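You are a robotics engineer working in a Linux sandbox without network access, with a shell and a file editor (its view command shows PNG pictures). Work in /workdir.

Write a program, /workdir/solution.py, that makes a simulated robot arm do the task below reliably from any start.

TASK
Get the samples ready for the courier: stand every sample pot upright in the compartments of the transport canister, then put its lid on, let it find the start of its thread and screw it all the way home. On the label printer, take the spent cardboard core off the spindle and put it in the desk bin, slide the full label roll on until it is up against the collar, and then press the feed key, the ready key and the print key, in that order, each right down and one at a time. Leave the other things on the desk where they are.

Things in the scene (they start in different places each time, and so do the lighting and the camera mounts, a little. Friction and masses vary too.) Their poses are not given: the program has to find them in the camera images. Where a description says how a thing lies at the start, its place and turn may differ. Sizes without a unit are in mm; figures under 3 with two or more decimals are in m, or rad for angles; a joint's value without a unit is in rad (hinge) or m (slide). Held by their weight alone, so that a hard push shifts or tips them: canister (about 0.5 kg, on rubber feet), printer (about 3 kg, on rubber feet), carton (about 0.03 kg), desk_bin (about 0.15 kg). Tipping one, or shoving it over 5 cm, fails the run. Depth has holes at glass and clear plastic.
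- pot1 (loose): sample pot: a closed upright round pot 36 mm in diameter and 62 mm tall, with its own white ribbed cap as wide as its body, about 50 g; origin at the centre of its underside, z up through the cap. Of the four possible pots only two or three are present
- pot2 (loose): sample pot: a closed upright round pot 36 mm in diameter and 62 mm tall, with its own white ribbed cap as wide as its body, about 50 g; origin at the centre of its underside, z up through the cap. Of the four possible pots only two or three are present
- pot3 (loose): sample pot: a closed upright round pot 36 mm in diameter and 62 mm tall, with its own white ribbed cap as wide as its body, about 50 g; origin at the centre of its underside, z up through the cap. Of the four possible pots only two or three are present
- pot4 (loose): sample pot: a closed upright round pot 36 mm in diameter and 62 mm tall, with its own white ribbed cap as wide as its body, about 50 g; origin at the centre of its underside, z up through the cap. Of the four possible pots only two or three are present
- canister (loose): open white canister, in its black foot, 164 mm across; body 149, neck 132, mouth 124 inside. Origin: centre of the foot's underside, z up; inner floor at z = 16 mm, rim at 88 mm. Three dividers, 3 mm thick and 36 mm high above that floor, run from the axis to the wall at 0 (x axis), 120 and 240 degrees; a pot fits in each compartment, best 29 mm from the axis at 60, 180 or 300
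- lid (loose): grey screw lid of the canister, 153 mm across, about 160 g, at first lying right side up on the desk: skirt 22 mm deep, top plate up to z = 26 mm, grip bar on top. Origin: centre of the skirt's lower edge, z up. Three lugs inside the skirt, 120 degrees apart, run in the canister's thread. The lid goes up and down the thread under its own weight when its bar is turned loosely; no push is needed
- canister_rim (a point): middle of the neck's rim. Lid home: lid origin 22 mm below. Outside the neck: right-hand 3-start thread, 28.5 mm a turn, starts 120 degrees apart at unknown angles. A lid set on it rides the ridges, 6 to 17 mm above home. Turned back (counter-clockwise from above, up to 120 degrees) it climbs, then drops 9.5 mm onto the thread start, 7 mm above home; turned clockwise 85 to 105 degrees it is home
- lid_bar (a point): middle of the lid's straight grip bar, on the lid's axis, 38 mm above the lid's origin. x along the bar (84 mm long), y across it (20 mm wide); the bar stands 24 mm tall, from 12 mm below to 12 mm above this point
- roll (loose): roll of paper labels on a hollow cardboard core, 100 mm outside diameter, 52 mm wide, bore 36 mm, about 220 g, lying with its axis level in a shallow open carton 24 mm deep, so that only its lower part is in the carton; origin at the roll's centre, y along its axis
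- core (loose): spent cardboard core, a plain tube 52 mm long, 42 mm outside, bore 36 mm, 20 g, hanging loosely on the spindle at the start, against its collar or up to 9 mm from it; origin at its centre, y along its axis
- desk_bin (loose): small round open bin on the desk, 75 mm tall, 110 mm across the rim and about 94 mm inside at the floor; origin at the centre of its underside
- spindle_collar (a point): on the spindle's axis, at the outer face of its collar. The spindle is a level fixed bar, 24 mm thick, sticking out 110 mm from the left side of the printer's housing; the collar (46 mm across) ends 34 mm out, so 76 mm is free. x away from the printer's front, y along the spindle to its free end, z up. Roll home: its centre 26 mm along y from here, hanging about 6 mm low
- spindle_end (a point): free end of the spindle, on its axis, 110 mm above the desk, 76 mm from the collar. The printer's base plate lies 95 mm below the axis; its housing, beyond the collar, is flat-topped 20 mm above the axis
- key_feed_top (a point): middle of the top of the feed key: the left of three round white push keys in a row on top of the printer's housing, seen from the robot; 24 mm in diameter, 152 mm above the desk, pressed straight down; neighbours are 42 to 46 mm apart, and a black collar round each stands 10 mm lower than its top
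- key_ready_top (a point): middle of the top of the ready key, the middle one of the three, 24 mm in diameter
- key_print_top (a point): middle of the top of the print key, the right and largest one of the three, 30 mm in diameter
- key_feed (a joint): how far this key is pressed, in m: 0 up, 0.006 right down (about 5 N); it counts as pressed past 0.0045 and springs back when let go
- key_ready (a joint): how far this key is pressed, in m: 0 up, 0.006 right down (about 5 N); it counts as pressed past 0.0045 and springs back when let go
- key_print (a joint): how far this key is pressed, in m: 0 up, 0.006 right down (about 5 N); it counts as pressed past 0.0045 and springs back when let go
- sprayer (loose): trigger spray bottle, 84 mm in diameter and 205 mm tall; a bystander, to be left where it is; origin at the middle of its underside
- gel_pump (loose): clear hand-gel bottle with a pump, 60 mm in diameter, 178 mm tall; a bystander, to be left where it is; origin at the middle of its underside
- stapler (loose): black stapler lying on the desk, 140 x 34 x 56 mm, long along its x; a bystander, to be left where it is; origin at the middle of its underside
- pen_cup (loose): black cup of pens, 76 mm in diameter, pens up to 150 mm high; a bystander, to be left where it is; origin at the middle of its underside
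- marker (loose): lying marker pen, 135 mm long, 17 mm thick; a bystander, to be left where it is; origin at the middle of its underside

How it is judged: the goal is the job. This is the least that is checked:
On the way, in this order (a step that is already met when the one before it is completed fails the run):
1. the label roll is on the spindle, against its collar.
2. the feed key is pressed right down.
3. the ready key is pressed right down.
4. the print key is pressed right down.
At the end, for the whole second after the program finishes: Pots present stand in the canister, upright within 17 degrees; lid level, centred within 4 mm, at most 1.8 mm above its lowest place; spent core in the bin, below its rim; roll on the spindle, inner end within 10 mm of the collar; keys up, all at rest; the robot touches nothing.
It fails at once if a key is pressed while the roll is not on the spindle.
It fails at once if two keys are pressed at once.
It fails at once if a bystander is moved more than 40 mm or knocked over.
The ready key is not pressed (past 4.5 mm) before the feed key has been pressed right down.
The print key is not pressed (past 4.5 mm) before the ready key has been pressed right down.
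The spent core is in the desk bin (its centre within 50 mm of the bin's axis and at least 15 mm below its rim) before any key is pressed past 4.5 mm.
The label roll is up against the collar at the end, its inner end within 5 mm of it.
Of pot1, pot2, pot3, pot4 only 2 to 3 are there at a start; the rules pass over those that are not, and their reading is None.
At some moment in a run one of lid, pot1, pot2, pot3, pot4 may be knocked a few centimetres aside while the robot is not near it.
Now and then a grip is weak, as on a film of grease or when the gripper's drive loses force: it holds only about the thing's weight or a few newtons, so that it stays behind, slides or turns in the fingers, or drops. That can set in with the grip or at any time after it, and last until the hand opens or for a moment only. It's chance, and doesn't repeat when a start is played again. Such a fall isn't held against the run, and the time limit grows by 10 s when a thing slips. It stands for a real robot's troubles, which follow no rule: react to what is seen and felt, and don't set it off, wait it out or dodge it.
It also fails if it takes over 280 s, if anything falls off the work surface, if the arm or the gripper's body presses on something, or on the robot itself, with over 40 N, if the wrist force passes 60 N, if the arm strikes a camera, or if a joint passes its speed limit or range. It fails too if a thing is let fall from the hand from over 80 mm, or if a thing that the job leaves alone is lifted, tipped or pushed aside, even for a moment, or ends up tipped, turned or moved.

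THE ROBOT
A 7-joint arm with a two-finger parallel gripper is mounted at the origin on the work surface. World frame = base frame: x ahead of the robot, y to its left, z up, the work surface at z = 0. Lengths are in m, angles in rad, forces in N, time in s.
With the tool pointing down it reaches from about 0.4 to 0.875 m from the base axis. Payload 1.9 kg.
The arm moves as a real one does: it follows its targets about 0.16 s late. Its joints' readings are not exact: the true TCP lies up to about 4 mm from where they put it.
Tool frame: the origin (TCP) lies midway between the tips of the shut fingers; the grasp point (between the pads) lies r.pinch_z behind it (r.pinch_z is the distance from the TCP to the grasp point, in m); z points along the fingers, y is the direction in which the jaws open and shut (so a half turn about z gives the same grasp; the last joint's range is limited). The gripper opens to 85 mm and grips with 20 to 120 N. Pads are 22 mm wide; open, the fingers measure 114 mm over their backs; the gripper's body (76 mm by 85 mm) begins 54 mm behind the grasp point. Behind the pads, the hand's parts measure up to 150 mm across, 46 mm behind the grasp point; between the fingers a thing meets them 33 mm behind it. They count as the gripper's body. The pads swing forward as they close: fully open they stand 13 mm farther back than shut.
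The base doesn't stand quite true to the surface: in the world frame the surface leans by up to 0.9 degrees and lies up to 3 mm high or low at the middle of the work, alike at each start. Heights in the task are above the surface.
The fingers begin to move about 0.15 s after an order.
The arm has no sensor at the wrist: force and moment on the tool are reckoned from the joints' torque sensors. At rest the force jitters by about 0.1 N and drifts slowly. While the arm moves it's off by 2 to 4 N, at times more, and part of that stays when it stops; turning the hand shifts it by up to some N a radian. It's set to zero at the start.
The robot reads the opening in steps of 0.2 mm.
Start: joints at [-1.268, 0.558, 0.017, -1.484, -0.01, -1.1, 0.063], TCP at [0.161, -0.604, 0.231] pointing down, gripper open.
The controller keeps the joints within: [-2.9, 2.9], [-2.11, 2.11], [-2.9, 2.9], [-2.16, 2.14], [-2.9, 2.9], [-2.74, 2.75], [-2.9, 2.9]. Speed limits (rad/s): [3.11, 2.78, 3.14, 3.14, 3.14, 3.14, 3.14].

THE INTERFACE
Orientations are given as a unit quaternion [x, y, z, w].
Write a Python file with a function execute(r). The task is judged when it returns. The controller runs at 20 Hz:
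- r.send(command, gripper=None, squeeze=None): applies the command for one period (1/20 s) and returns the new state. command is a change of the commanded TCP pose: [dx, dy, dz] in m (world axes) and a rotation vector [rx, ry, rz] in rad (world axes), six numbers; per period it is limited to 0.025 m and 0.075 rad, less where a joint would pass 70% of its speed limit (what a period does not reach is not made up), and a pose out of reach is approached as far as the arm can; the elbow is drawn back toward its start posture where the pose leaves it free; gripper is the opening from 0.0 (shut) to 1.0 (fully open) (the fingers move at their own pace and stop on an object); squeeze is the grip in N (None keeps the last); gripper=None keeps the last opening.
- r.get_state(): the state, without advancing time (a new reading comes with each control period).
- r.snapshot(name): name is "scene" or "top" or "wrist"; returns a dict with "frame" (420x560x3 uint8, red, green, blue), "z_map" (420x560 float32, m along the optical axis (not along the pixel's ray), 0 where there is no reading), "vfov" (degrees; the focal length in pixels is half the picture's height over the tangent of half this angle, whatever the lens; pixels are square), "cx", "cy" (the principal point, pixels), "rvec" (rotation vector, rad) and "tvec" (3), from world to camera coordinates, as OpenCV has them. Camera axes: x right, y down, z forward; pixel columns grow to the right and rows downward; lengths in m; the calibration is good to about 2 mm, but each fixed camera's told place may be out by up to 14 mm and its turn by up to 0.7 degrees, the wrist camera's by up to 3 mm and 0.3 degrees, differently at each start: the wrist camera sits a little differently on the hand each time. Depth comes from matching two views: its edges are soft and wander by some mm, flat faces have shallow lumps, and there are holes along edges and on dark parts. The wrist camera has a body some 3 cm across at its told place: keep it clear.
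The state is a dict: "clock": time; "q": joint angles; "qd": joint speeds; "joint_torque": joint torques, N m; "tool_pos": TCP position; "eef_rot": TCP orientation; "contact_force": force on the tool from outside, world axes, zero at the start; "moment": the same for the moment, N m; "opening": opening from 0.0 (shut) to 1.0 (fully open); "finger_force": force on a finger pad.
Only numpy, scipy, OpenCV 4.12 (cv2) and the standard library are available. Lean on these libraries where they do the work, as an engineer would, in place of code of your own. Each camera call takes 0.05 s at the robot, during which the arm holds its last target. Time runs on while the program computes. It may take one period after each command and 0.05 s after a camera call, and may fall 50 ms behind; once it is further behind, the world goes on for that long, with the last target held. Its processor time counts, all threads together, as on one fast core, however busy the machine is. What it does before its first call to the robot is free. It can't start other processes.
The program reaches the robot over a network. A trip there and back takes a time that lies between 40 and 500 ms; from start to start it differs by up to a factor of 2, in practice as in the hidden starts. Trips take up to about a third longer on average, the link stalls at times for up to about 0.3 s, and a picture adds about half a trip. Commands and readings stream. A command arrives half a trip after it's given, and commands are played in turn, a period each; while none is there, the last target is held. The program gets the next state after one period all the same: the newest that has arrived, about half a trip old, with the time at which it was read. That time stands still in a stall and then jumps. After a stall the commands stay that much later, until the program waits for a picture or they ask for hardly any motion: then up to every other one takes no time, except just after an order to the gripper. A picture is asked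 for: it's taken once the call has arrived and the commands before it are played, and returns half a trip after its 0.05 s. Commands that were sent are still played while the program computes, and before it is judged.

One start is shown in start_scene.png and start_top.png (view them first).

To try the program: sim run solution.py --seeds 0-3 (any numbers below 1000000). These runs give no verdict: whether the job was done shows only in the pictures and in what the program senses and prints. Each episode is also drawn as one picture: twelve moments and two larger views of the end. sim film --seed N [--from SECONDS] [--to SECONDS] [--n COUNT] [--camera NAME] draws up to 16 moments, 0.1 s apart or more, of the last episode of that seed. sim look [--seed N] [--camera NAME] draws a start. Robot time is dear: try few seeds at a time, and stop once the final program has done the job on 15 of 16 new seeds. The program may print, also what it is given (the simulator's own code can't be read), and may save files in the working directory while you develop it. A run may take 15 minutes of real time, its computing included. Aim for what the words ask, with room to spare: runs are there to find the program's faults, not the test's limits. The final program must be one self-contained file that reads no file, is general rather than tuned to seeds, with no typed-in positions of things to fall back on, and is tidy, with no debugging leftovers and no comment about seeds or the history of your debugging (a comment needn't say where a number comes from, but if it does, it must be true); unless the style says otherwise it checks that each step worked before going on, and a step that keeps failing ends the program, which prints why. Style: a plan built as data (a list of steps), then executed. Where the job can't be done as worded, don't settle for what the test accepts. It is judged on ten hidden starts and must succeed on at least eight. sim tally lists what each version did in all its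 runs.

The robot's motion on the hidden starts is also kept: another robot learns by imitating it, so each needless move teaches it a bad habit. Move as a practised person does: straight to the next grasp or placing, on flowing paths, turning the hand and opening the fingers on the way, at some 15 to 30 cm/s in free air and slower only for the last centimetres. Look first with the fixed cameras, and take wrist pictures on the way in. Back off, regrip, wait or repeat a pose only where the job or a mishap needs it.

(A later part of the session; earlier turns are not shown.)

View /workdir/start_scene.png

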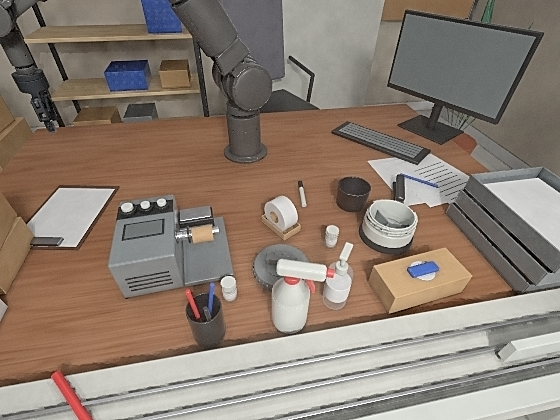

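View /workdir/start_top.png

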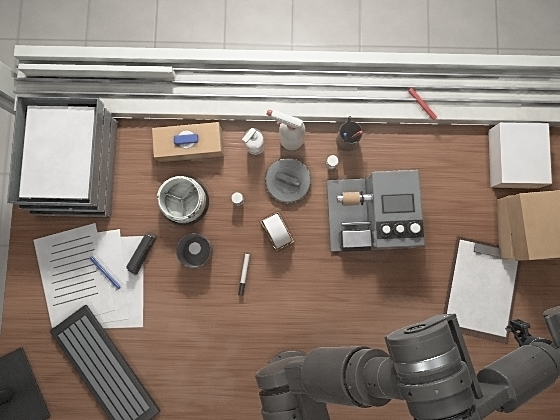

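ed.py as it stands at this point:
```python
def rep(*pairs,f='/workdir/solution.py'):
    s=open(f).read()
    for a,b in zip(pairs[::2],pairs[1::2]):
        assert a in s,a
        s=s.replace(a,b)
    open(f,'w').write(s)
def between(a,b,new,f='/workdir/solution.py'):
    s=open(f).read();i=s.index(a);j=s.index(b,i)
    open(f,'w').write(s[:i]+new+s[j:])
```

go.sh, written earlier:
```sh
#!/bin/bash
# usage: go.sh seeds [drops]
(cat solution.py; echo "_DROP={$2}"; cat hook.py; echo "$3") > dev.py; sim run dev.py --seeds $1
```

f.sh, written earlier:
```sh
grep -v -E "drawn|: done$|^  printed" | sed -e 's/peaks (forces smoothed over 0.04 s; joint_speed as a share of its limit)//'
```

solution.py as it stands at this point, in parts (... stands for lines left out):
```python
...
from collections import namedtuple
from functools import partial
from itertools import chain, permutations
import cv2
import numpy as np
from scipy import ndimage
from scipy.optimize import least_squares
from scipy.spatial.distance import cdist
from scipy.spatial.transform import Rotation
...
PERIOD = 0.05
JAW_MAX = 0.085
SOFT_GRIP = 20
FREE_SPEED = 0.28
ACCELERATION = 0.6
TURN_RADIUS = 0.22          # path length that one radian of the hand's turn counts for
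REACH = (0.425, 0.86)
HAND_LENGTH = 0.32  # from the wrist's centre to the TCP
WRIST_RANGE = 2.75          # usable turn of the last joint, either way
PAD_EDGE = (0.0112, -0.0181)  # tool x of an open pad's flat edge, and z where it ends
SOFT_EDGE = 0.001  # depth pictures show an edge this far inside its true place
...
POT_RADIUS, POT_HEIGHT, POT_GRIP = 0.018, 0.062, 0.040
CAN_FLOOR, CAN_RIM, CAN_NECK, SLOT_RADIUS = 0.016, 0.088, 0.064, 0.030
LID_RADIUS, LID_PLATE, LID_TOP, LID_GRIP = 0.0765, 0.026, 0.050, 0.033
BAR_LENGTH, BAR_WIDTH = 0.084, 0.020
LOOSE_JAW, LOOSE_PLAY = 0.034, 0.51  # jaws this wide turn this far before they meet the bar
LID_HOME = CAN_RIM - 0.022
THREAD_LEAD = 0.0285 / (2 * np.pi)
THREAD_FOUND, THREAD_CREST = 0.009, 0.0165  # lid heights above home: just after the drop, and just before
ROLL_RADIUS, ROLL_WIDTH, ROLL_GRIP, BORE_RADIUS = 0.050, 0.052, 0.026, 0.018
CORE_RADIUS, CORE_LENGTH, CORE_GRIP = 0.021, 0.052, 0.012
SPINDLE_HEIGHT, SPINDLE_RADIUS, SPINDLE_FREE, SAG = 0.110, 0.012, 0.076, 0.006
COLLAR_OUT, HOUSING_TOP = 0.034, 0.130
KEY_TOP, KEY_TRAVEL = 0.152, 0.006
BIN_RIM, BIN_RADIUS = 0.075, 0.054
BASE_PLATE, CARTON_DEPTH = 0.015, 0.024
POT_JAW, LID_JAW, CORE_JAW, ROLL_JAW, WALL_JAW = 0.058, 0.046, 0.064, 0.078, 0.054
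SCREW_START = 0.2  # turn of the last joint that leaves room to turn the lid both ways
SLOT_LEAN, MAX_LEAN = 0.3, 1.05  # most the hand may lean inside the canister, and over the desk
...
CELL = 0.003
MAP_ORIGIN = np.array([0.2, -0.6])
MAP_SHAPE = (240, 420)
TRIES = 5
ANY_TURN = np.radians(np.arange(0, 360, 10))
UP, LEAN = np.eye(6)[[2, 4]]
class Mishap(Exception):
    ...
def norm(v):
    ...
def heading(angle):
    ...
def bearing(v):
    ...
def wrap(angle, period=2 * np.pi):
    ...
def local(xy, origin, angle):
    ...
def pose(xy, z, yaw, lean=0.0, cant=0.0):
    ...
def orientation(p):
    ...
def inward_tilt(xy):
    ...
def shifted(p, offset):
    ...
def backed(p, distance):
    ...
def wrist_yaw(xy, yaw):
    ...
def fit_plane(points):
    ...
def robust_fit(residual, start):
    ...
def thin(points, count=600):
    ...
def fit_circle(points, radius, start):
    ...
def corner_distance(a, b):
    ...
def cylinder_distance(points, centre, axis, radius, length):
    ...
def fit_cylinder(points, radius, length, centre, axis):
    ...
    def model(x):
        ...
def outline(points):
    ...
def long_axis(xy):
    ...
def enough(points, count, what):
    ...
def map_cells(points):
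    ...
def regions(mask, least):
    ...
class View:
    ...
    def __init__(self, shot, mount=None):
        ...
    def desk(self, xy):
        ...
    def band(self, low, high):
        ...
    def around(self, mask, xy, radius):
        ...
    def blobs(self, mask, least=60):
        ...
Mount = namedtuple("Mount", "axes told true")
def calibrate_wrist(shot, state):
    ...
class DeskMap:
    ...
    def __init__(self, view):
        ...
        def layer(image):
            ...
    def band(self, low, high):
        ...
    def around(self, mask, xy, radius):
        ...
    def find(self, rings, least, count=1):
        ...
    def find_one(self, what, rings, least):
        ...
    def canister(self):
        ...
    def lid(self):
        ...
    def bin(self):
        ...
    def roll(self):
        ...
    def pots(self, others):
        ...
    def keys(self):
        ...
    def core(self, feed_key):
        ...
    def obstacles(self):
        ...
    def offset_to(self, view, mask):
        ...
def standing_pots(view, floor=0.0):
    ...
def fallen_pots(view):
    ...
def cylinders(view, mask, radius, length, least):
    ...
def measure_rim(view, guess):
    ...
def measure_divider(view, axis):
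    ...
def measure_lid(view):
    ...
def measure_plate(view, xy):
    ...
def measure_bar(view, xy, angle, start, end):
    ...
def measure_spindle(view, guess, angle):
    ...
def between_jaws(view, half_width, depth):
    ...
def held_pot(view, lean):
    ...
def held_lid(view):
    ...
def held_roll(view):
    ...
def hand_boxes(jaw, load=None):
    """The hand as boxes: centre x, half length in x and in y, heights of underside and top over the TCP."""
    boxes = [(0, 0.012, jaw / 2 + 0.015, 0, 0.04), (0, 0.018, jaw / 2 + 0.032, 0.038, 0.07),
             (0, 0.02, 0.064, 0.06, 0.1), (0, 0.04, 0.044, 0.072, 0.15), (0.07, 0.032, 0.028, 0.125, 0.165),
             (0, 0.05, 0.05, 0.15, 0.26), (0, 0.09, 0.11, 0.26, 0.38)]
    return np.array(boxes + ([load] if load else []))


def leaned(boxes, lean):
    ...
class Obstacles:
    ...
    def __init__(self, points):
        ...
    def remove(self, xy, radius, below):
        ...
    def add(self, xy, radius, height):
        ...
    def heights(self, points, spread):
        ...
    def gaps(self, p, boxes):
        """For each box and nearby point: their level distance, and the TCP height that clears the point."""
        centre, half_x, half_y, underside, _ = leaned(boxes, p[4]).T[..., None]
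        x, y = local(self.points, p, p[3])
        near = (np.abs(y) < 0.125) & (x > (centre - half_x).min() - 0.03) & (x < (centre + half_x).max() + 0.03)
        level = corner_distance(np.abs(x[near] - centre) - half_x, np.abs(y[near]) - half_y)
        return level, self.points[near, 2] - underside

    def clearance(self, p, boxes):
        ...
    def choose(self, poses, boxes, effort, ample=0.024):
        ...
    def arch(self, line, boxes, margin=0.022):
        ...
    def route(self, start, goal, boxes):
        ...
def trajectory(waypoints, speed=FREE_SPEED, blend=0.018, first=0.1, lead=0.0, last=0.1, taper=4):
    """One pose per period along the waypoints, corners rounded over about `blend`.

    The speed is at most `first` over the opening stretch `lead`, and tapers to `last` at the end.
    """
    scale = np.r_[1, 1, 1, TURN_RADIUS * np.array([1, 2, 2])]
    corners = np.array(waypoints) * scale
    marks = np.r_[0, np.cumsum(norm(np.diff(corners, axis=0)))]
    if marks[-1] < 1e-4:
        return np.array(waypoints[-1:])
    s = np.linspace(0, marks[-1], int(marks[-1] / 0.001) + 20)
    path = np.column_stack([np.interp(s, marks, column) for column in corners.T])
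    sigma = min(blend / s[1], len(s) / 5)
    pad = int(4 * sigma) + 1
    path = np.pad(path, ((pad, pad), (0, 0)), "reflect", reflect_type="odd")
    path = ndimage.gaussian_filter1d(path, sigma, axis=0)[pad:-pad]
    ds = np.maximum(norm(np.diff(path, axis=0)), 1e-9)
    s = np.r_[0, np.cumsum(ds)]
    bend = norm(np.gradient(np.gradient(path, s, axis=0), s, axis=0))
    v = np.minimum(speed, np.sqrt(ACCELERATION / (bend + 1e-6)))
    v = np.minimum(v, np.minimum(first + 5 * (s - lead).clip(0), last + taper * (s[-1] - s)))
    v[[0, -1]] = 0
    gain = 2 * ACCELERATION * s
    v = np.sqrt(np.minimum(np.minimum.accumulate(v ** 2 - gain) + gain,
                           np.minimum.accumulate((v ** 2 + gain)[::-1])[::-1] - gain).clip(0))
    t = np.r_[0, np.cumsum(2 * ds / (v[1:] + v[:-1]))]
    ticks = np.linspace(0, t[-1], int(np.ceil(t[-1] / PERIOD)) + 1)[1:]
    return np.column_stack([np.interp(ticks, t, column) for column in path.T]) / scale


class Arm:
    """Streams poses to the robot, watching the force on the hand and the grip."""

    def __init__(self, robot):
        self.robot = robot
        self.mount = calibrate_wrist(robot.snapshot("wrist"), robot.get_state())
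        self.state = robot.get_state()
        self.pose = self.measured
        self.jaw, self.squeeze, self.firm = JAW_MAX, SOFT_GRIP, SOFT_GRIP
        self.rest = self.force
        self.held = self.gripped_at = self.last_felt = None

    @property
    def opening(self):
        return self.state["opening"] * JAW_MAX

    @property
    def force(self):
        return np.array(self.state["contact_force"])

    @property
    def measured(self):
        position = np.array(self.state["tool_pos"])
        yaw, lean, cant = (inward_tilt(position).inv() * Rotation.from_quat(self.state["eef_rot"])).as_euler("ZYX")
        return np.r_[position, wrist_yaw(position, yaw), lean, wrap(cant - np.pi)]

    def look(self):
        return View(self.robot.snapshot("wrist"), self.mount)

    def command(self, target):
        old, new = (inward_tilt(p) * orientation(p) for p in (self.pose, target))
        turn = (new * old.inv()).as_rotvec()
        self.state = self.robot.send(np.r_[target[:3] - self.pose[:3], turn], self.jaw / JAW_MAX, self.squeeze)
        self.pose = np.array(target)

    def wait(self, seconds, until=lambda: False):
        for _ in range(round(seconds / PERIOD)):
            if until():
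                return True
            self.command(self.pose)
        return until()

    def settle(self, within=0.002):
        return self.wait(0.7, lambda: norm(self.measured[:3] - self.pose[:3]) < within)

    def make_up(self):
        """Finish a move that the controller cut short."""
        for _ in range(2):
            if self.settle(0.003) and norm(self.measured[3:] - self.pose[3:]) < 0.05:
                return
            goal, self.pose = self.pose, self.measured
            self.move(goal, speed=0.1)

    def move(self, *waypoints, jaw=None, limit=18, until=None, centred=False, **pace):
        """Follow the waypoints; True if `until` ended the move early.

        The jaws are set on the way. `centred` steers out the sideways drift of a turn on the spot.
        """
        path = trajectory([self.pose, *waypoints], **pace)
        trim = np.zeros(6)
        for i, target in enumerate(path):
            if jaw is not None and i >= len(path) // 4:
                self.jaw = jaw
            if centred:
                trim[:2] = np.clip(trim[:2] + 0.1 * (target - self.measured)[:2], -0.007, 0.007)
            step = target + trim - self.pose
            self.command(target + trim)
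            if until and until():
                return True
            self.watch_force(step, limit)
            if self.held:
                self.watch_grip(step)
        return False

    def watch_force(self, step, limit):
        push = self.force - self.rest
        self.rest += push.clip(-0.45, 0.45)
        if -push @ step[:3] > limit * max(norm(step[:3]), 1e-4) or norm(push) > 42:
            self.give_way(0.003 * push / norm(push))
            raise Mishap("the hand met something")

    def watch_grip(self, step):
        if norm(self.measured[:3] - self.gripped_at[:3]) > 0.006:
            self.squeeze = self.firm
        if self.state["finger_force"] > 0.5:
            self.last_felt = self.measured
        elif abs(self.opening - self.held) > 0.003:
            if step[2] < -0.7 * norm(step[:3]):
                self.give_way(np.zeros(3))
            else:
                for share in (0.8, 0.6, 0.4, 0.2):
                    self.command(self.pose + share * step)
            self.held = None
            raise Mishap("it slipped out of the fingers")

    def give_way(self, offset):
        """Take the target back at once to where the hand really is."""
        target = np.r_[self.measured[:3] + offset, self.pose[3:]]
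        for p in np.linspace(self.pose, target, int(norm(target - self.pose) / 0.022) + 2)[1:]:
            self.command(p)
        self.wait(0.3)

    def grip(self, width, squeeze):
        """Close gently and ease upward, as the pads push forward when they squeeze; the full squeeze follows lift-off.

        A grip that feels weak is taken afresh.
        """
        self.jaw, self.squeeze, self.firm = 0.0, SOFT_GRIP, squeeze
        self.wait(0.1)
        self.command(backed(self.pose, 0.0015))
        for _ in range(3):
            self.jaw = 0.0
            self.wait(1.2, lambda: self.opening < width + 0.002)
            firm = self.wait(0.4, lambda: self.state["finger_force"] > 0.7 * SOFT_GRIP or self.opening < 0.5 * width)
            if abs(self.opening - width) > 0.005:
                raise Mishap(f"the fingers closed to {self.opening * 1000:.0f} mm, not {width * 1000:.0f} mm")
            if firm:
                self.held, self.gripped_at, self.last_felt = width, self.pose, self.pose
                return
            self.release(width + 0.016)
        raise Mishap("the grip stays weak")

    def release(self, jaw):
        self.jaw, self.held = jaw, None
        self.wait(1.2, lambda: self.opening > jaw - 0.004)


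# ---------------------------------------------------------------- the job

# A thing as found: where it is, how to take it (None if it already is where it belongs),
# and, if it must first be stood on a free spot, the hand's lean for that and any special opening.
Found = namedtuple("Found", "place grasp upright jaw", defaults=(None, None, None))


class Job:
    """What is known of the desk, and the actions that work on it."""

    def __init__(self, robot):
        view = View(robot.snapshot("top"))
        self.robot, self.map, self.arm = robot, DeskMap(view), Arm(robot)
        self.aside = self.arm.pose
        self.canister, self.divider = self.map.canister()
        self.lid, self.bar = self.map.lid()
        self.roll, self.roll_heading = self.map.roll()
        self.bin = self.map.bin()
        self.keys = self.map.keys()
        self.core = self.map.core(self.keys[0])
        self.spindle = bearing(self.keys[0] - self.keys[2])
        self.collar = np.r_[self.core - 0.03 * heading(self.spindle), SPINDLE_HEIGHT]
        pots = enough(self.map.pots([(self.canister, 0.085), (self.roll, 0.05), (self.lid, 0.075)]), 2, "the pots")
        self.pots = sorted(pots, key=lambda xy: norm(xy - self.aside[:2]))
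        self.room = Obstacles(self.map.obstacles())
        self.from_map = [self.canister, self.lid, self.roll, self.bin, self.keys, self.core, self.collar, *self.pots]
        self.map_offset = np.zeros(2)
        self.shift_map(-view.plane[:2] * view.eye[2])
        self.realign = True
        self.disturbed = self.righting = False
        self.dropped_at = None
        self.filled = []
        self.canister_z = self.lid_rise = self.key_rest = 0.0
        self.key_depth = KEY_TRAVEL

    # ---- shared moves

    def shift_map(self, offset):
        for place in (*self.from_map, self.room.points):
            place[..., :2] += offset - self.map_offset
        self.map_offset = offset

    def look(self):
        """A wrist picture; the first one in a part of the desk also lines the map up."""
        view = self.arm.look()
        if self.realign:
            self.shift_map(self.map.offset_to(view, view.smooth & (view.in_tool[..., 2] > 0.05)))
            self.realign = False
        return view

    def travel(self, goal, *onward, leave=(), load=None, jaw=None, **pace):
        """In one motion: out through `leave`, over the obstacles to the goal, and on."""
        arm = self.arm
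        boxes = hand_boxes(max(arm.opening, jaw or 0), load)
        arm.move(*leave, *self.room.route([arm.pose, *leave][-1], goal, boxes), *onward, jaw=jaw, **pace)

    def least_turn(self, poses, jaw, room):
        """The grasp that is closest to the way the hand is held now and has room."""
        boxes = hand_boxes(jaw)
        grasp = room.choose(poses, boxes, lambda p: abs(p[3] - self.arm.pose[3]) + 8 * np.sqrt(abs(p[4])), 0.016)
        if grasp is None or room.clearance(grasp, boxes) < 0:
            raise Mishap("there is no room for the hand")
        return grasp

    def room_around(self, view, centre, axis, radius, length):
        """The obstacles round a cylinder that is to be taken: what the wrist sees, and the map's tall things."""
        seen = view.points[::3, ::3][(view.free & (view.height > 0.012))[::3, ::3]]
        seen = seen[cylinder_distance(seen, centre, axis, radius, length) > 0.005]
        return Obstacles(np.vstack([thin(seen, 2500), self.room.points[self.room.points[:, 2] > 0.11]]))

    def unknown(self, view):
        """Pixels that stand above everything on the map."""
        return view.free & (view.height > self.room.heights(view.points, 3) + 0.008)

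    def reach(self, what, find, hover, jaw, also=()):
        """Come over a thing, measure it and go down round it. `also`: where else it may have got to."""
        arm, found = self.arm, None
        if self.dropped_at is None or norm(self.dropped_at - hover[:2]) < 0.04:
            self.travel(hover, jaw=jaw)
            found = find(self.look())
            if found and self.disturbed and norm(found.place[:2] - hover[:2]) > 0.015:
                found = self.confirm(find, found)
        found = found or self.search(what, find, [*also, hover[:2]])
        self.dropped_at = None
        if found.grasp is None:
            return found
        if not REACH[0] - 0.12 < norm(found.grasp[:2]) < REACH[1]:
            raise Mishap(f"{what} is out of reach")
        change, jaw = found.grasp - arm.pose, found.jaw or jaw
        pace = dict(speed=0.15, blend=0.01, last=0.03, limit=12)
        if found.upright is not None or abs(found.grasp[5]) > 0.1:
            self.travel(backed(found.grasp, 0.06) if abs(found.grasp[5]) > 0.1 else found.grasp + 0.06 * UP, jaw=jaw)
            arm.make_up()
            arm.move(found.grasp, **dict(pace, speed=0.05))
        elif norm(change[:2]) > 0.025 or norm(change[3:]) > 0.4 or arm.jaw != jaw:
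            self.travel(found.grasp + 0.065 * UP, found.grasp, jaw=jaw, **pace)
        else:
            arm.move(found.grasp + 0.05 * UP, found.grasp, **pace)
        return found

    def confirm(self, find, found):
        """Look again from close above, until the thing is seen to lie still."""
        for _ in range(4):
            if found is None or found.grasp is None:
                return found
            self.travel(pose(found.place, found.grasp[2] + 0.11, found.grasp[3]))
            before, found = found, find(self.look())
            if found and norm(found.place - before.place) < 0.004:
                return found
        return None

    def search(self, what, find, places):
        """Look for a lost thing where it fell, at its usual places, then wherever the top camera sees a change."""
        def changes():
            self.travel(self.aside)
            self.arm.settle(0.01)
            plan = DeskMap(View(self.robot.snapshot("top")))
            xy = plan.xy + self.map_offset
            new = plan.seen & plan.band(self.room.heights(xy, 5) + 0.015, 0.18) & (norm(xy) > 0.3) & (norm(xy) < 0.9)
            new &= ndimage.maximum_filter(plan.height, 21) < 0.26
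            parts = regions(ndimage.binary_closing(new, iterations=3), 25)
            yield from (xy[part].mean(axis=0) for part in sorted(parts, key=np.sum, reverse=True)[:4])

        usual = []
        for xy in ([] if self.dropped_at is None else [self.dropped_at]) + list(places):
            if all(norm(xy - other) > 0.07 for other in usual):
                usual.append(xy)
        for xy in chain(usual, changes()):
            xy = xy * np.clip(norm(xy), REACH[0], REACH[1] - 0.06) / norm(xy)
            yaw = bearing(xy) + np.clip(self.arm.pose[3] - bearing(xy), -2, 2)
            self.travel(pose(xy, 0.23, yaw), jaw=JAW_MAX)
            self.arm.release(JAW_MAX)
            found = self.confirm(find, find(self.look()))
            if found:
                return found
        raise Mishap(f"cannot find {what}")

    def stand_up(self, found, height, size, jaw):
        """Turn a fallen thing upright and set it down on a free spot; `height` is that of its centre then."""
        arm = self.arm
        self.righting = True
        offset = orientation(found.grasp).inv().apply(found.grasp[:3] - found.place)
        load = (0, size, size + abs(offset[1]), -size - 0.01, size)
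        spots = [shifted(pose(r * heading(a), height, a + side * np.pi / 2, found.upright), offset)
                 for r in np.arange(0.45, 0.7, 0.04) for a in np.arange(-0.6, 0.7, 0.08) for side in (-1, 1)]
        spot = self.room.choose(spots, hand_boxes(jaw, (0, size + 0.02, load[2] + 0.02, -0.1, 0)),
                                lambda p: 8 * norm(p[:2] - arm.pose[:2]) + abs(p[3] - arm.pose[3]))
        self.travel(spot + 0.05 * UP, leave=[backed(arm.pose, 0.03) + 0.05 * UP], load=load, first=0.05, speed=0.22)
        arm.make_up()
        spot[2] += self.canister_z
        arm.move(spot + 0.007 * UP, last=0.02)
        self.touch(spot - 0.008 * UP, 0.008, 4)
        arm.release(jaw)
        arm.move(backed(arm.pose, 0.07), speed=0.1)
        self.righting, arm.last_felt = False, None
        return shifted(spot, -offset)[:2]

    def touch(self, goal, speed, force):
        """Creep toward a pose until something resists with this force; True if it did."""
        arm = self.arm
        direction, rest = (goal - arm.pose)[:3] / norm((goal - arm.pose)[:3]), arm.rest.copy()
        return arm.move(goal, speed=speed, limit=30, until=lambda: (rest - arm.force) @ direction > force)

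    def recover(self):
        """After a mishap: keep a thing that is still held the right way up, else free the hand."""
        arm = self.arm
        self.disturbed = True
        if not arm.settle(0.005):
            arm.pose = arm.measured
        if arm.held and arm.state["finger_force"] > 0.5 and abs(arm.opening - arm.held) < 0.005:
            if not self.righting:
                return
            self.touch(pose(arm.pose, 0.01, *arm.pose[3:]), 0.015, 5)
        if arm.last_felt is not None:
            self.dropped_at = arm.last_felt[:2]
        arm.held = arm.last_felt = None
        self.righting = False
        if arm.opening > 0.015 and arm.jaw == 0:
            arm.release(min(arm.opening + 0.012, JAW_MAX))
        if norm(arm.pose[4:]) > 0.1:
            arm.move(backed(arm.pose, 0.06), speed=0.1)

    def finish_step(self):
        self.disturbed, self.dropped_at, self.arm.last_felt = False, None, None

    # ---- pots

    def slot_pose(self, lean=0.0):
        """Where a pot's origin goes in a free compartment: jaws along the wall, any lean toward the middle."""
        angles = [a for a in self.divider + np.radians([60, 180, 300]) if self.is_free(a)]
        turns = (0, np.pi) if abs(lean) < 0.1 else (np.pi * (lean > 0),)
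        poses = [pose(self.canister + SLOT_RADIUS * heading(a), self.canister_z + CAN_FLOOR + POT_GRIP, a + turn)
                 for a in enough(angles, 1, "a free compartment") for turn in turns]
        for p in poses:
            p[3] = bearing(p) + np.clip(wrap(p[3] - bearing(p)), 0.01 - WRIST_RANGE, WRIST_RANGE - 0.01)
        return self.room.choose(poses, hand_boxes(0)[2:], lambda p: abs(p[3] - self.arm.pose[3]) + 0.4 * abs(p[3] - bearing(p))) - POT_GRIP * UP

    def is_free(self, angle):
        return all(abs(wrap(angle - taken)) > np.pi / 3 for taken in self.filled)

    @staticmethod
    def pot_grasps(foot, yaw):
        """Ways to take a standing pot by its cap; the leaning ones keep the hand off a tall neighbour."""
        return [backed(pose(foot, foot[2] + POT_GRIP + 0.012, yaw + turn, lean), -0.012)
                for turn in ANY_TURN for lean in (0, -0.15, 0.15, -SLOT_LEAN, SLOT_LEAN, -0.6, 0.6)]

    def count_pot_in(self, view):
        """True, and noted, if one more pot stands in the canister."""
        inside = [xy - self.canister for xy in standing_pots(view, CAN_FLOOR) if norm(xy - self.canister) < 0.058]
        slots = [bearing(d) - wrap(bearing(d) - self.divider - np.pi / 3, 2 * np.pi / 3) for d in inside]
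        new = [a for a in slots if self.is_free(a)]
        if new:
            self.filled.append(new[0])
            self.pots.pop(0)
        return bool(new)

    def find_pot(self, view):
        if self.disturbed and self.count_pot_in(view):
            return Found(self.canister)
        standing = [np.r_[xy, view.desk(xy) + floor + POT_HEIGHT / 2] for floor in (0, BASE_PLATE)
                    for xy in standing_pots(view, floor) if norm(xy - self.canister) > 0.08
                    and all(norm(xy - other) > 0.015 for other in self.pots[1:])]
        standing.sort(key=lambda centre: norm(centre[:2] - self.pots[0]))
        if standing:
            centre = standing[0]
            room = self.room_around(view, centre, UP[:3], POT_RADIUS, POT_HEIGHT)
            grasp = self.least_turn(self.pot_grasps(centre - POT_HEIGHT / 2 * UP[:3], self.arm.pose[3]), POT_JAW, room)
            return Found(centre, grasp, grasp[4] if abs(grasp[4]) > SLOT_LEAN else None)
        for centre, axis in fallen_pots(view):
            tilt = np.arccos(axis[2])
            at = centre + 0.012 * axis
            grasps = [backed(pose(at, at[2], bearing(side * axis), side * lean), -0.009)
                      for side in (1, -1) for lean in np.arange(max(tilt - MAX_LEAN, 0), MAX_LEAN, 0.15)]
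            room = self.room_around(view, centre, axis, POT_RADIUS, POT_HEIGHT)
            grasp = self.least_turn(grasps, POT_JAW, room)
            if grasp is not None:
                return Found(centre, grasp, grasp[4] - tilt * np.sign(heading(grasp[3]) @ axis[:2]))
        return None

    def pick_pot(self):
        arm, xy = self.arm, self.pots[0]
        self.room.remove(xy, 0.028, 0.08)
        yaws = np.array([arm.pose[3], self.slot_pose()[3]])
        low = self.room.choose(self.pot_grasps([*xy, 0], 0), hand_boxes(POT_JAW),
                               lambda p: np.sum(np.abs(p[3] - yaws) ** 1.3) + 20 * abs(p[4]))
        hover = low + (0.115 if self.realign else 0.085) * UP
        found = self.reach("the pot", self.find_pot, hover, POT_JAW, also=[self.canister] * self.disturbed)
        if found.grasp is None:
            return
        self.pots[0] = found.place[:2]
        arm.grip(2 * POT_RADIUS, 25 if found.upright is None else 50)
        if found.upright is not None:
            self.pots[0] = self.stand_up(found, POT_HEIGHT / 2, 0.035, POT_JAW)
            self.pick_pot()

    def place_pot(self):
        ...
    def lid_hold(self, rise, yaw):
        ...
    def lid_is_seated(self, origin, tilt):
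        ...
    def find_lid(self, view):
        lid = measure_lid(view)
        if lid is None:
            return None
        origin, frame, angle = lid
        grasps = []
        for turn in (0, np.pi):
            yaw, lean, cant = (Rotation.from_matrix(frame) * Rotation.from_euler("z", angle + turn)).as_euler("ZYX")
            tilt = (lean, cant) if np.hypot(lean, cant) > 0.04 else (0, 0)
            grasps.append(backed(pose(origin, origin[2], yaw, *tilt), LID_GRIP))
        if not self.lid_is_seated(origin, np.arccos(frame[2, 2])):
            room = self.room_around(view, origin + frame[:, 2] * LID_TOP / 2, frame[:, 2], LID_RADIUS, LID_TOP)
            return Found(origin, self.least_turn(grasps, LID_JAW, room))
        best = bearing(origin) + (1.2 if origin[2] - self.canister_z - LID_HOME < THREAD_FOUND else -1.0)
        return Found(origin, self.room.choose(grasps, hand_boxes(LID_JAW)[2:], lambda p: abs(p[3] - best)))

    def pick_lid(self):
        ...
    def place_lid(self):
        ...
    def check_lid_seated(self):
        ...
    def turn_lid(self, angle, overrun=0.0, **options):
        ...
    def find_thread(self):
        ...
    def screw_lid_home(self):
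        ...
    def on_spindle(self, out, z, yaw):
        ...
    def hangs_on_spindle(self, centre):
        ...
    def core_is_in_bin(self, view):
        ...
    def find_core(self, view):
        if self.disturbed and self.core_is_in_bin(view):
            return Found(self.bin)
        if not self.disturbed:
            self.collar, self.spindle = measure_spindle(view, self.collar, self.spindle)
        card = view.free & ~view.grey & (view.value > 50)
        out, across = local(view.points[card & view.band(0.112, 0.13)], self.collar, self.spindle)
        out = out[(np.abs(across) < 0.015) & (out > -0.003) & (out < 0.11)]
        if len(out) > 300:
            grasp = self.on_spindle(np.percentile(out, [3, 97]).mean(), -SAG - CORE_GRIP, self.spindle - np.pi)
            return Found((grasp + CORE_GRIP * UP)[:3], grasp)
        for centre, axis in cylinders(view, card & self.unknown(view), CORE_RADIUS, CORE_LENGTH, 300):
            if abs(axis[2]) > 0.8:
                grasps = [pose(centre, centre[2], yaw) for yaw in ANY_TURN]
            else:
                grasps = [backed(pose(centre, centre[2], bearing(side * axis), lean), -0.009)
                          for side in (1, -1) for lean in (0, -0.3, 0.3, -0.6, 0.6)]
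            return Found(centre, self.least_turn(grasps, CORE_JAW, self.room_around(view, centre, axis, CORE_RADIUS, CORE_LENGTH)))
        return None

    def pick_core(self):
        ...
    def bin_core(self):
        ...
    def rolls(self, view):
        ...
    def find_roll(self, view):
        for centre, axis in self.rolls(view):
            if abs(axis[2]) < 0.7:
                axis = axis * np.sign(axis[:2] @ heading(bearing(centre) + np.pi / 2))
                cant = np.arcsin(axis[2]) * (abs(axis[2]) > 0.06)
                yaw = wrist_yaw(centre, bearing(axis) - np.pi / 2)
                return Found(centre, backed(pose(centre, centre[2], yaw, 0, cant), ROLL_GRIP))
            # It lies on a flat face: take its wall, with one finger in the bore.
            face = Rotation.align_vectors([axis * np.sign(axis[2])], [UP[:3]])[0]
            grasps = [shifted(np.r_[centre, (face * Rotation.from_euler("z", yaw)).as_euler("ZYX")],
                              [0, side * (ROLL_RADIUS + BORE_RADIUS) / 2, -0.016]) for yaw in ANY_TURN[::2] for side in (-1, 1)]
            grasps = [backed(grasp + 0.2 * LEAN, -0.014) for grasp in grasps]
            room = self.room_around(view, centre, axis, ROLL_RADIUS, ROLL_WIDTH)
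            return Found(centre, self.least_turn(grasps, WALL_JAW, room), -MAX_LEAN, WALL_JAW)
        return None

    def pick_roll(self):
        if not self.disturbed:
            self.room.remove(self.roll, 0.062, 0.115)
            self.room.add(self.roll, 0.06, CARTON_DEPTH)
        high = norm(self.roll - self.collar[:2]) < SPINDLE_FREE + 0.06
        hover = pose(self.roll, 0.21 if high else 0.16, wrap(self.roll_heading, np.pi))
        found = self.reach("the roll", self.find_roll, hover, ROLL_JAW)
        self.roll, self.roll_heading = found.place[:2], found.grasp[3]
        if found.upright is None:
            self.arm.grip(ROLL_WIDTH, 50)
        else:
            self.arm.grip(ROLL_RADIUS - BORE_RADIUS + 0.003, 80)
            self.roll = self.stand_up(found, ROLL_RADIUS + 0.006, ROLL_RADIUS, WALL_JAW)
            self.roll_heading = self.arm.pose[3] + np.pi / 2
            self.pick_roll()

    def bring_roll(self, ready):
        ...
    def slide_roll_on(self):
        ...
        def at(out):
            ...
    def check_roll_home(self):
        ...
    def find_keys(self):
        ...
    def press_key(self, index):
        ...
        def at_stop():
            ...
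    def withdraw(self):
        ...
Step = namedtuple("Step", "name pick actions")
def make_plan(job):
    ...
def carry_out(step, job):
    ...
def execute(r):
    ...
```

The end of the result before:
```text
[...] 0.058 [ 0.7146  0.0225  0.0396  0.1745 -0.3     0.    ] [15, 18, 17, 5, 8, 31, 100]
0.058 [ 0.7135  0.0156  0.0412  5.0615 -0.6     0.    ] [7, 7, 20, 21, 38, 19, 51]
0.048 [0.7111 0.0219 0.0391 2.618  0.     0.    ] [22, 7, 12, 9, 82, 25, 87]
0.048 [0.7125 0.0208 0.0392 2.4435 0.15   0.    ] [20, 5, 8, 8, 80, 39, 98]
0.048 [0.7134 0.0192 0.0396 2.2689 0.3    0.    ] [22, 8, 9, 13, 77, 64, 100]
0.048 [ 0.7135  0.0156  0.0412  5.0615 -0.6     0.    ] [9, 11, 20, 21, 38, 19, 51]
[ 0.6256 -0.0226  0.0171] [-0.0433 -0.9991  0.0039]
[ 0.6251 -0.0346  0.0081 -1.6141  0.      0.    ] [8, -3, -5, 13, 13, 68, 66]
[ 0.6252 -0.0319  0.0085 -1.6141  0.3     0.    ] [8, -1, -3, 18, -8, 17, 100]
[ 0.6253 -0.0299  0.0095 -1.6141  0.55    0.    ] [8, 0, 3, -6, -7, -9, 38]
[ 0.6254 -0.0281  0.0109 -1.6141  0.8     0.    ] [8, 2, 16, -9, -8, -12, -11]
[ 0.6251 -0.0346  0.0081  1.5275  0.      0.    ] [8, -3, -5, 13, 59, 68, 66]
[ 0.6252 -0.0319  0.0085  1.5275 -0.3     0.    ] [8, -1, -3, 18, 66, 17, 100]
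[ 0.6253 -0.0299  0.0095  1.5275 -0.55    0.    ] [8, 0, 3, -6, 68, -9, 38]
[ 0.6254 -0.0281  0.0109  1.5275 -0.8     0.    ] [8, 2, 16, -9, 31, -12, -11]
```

```bash
cd /workdir; python3 - <<'E'
from ed import *
between("    def least_turn","    def room_around",'''    def best_grasp(self, room, *options):
        """The handiest grasp, and its opening, from the first (grasps, opening, least clearance) option with room."""
        for grasps, jaw, least in options:
            boxes = hand_boxes(jaw)
            grasp = room.choose(grasps, boxes, lambda p: abs(p[3] - self.arm.pose[3]) + 8 * norm(p[4:]), 0.016)
            if grasp is not None and room.clearance(grasp, boxes) > least:
                return grasp, jaw
        raise Mishap("there is no room for the hand")

''')
between("    @staticmethod\n    def pot_grasps","    def count_pot_in",'''    @staticmethod
    def pot_grasps(foot, yaw, leans):
        """Ways to take a standing pot by its cap; leaning keeps the hand off a tall neighbour."""
        return [pose(foot[:2] - 0.012 * np.sin(lean) * heading(yaw + turn), foot[2] + POT_GRIP, yaw + turn, lean)
                for turn in ANY_TURN for lean in leans]

''')
between("            grasp = self.least_turn(self.pot_grasps","    def pick_pot",'''            grasps = partial(self.pot_grasps, centre - POT_HEIGHT / 2 * UP[:3], self.arm.pose[3])
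            grasp, jaw = self.best_grasp(room, (grasps([0]), POT_JAW, 0.009),
                                         (grasps(np.linspace(-SLOT_LEAN, SLOT_LEAN, 5)), TIGHT_JAW, 0.005),
                                         (grasps([-0.7, -0.5, 0.5, 0.7]), TIGHT_JAW, 0))
            return Found(centre, grasp, jaw, (grasp[4], POT_HEIGHT / 2) if abs(grasp[4]) > SLOT_LEAN else None)
        for centre, axis in fallen_pots(view):
            tilt, cap = np.arccos(axis[2]), centre + 0.012 * axis
            leaning = [backed(pose(cap, cap[2], bearing(side * axis), side * lean), -0.009)
                       for side in (1, -1) for lean in np.arange(max(tilt - MAX_LEAN, 0) + 0.01, MAX_LEAN, 0.15)]
            plain = [backed(pose(at, at[2], bearing(side * axis), 0, cant), -0.007)
                     for at in centre + np.outer([0, -0.018, 0.018], axis) for side in (1, -1) for cant in (0, -0.25, 0.25)]
            grasp, jaw = self.best_grasp(self.room_around(view, centre, axis, POT_RADIUS, POT_HEIGHT),
                                         (leaning, POT_JAW, 0.008), (leaning, TIGHT_JAW, 0.004),
                                         (plain, TIGHT_JAW, 0.001), (plain + leaning, TIGHT_JAW - 0.006, -0.004))
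            upright = grasp[4] - tilt * np.sign(heading(grasp[3]) @ axis[:2])
            if grasp[5] == 0 and abs(upright) <= MAX_LEAN:
                return Found(centre, grasp, jaw, (upright, POT_HEIGHT / 2))
            return Found(centre, grasp, jaw, (upright - np.sign(upright) * np.pi / 2, POT_RADIUS))
        return None

''')
between("    def stand_up","        load = (0, size",'''    def set_aside(self, found, size):
        """Set an awkwardly held thing down on a free spot, turned so that it can be taken well; gives the spot."""
        arm, (lean, height), jaw = self.arm, found.aside, found.jaw
        self.righting = True
        offset = orientation(found.grasp).inv().apply(found.grasp[:3] - found.place)
''')
rep("found.upright), offset)","lean), offset)",
'''# A thing as found: where it is, how to take it (None if it already is where it belongs),
# and, if it must first be stood on a free spot, the hand's lean for that and any special opening.
Found = namedtuple("Found", "place grasp upright jaw",''','''# A thing as found: where it is, the grasp (None if it already is where it belongs) and the opening for it.
# If it must first be set aside, `aside` is the hand's lean and the height of the thing's centre for that.
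Found = namedtuple("Found", "place grasp jaw aside",''',
"found.upright is","found.aside is","self.stand_up(found, POT_HEIGHT / 2, 0.035, POT_JAW)","self.set_aside(found, 0.04)",
"self.stand_up(found, ROLL_RADIUS + 0.006, ROLL_RADIUS, WALL_JAW)","self.set_aside(found, ROLL_RADIUS)",
"self.least_turn(grasps, WALL_JAW, room), -MAX_LEAN, WALL_JAW)","*self.best_grasp(room, (grasps, WALL_JAW, 0)), (-MAX_LEAN, ROLL_RADIUS + 0.006))",
"self.least_turn(grasps, LID_JAW, room))","*self.best_grasp(room, (grasps, LID_JAW, 0)))",
"            return Found(centre, self.least_turn(grasps, CORE_JAW, self.room_around(view, centre, axis, CORE_RADIUS, CORE_LENGTH)))",
"            room = self.room_around(view, centre, axis, CORE_RADIUS, CORE_LENGTH)\n            return Found(centre, *self.best_grasp(room, (grasps, CORE_JAW, 0.008), (grasps, CORE_JAW - 0.012, -0.002)))",
'''bearing(side * axis), lean), -0.009)
                          for side in (1, -1) for lean in (0, -0.3, 0.3, -0.6, 0.6)]''','''bearing(side * axis), lean, cant), -0.008) for side in (1, -1)
                          for lean, cant in ((0, 0), (-0.3, 0), (0.3, 0), (-0.6, 0), (0.6, 0), (0, -0.25), (0, 0.25))]''',
"self.pot_grasps([*xy, 0], 0), hand_boxes(POT_JAW)","self.pot_grasps(np.r_[xy, 0], 0, [0, -SLOT_LEAN, SLOT_LEAN]), hand_boxes(TIGHT_JAW)","+ 20 * abs(p[4]))","+ 50 * abs(p[4]))",
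"        change, jaw = found.grasp - arm.pose, found.jaw or jaw\n","        change, tight = found.grasp - arm.pose, found.jaw not in (None, jaw)\n",
"        if found.aside is not None or abs(found.grasp[5]) > 0.1:","        if tight or norm(found.grasp[4:]) > 0.1:",
"found.grasp + 0.06 * UP, jaw=jaw)","found.grasp + 0.05 * UP,\n                        jaw=found.jaw or jaw)",
"(0, 0.018, jaw / 2 + 0.032, 0.038, 0.07)","(0, 0.015, jaw / 2 + 0.032, 0.038, 0.07)","(0, 0.02, 0.064, 0.06, 0.1)","(0, 0.02, jaw / 4 + 0.054, 0.06, 0.1)",
'''        x, y = local(self.points, p, p[3])
''','''        x, y = local(self.points, p, p[3])
        y, z = local(np.c_[y, self.points[:, 2]], np.array([0, p[2]]), p[5])
''',"self.points[near, 2] - underside","p[2] + z[near] - underside",
'''            if self.settle(0.003) and norm(self.measured[3:] - self.pose[3:]) < 0.05:
                return
''','''            if self.wait(2.0, lambda: np.all(np.abs(self.measured - self.pose) < np.repeat([0.003, 0.04], 3))):
                return
''',
"        arm.move(backed(arm.pose, 0.07), speed=0.1)\n","        arm.move(backed(arm.pose, 0.06), speed=0.1)\n")
E
(./go.sh 5,8,11,12 "1:1.0" "_ONLY=['pot 1']
$(cat part.txt)";  ./go.sh 1,6,7,9 "1:1.2" "_ONLY=['lid']
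$(cat part.txt)
_i=Job.__init__
def _j(s,r):
    _i(s,r);s.travel(pose(s.canister,.17,0));v=s.look();s.canister=measure_rim(v,s.canister);s.canister_z=v.desk(s.canister)
Job.__init__=_j" ) | ./f.sh
```

```text
seed 5: ran (1.82 s, 0.16 s of it while the program computed)
  : {'wrist_N': 0.11, 'joint_speed': 0.0}
    Traceback (most recent call last):
      File "/workdir/dev.py", line 1434, in execute
        try: _exec(s)
             ~~~~~^^^
      File "/workdir/dev.py", line 1410, in execute
        carry_out(step, job)
        ~~~~~~~~~^^^^^^^^^^^
      File "/workdir/dev.py", line 1393, in carry_out
        step.pick()
        ~~~~~~~~~^^
      File "/workdir/dev.py", line 1047, in pick_pot
        low = self.room.choose(self.pot_grasps(np.r_[xy, 0], 0, [0, -SLOT_LEAN, SLOT_LEAN]), hand_boxes(TIGHT_JAW),
                                                                                                        ^^^^^^^^^
    NameError: name 'TIGHT_JAW' is not defined
    
    rec 4387
seed 8: ran (1.93 s, 0.15 s of it while the program computed)
  : {'wrist_N': 0.11, 'joint_speed': 0.0}
    Traceback (most recent call last):
      File "/workdir/dev.py", line 1434, in execute
        try: _exec(s)
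             ~~~~~^^^
      File "/workdir/dev.py", line 1410, in execute
        carry_out(step, job)
        ~~~~~~~~~^^^^^^^^^^^
      File "/workdir/dev.py", line 1393, in carry_out
        step.pick()
        ~~~~~~~~~^^
      File "/workdir/dev.py", line 1047, in pick_pot
        low = self.room.choose(self.pot_grasps(np.r_[xy, 0], 0, [0, -SLOT_LEAN, SLOT_LEAN]), hand_boxes(TIGHT_JAW),
                                                                                                        ^^^^^^^^^
    NameError: name 'TIGHT_JAW' is not defined
    
    rec 3095
seed 11: ran (1.77 s, 0.15 s of it while the program computed)
  : {'wrist_N': 0.11, 'joint_speed': 0.0}
    Traceback (most recent call last):
      File "/workdir/dev.py", line 1434, in execute
        try: _exec(s)
             ~~~~~^^^
      File "/workdir/dev.py", line 1410, in execute
        carry_out(step, job)
        ~~~~~~~~~^^^^^^^^^^^
      File "/workdir/dev.py", line 1393, in carry_out
        step.pick()
        ~~~~~~~~~^^
      File "/workdir/dev.py", line 1047, in pick_pot
        low = self.room.choose(self.pot_grasps(np.r_[xy, 0], 0, [0, -SLOT_LEAN, SLOT_LEAN]), hand_boxes(TIGHT_JAW),
                                                                                                        ^^^^^^^^^
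    NameError: name 'TIGHT_JAW' is not defined
    
    rec 4096
seed 12: ran (1.86 s, 0.09 s of it while the program computed)
  : {'wrist_N': 0.11, 'joint_speed': 0.0}
    Traceback (most recent call last):
      File "/workdir/dev.py", line 1434, in execute
        try: _exec(s)
             ~~~~~^^^
      File "/workdir/dev.py", line 1410, in execute
        carry_out(step, job)
        ~~~~~~~~~^^^^^^^^^^^
      File "/workdir/dev.py", line 1393, in carry_out
        step.pick()
        ~~~~~~~~~^^
      File "/workdir/dev.py", line 1047, in pick_pot
        low = self.room.choose(self.pot_grasps(np.r_[xy, 0], 0, [0, -SLOT_LEAN, SLOT_LEAN]), hand_boxes(TIGHT_JAW),
                                                                                                        ^^^^^^^^^
    NameError: name 'TIGHT_JAW' is not defined
    
    rec 1343
4 run
seed 1: ran (50.66 s, 0.16 s of it while the program computed)
  : {'wrist_N': 14.61, 'joint_speed': 0.34}
       [test drop] 9.9
     10.4 s  screw the lid on: it slipped out of the fingers
     35.0 s  slide the roll onto the spindle: the hand met something
     38.0 s  slide the roll onto the spindle: the hand met something
     42.2 s  slide the roll onto the spindle: the hand met something
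     45.1 s  slide the roll onto the spindle: cannot see the printer's side
     49.1 s  slide the roll onto the spindle: cannot see the printer's side
    Stopped: could not slide the roll onto the spindle in 5 tries: cannot see the printer's side
    rec 9364
seed 6: ran (50.13 s, 0.15 s of it while the program computed)
  : {'wrist_N': 20.59, 'joint_speed': 0.37}
       [test drop] 9.6
     10.1 s  screw the lid on: it slipped out of the fingers
     34.6 s  slide the roll onto the spindle: the hand met something
     37.8 s  slide the roll onto the spindle: the hand met something
     41.1 s  slide the roll onto the spindle: the hand met something
     44.0 s  slide the roll onto the spindle: cannot see the printer's side
     48.6 s  slide the roll onto the spindle: cannot see the printer's side
    Stopped: could not slide the roll onto the spindle in 5 tries: cannot see the printer's side
    rec 6351
seed 7: ran (46.66 s, 0.22 s of it while the program computed)
  : {'wrist_N': 21.01, 'joint_speed': 0.32}
       [test drop] 9.0
      9.5 s  screw the lid on: it slipped out of the fingers
     31.8 s  slide the roll onto the spindle: the hand met something
     34.7 s  slide the roll onto the spindle: the hand met something
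     37.9 s  slide the roll onto the spindle: the hand met something
     40.8 s  slide the roll onto the spindle: cannot see the printer's side
     45.0 s  slide the roll onto the spindle: cannot see the printer's side
    Stopped: could not slide the roll onto the spindle in 5 tries: cannot see the printer's side
    rec 7044
seed 9: ran (52.24 s, 0.21 s of it while the program computed)
  : {'wrist_N': 20.5, 'joint_speed': 0.32}
       [test drop] 10.2
     10.7 s  screw the lid on: it slipped out of the fingers
     35.0 s  slide the roll onto the spindle: the hand met something
     38.6 s  slide the roll onto the spindle: the hand met something
     41.6 s  slide the roll onto the spindle: cannot see the printer's side
     46.1 s  slide the roll onto the spindle: cannot see the printer's side
     50.6 s  slide the roll onto the spindle: cannot see the printer's side
    Stopped: could not slide the roll onto the spindle in 5 tries: cannot see the printer's side
    rec 6980
4 run
```

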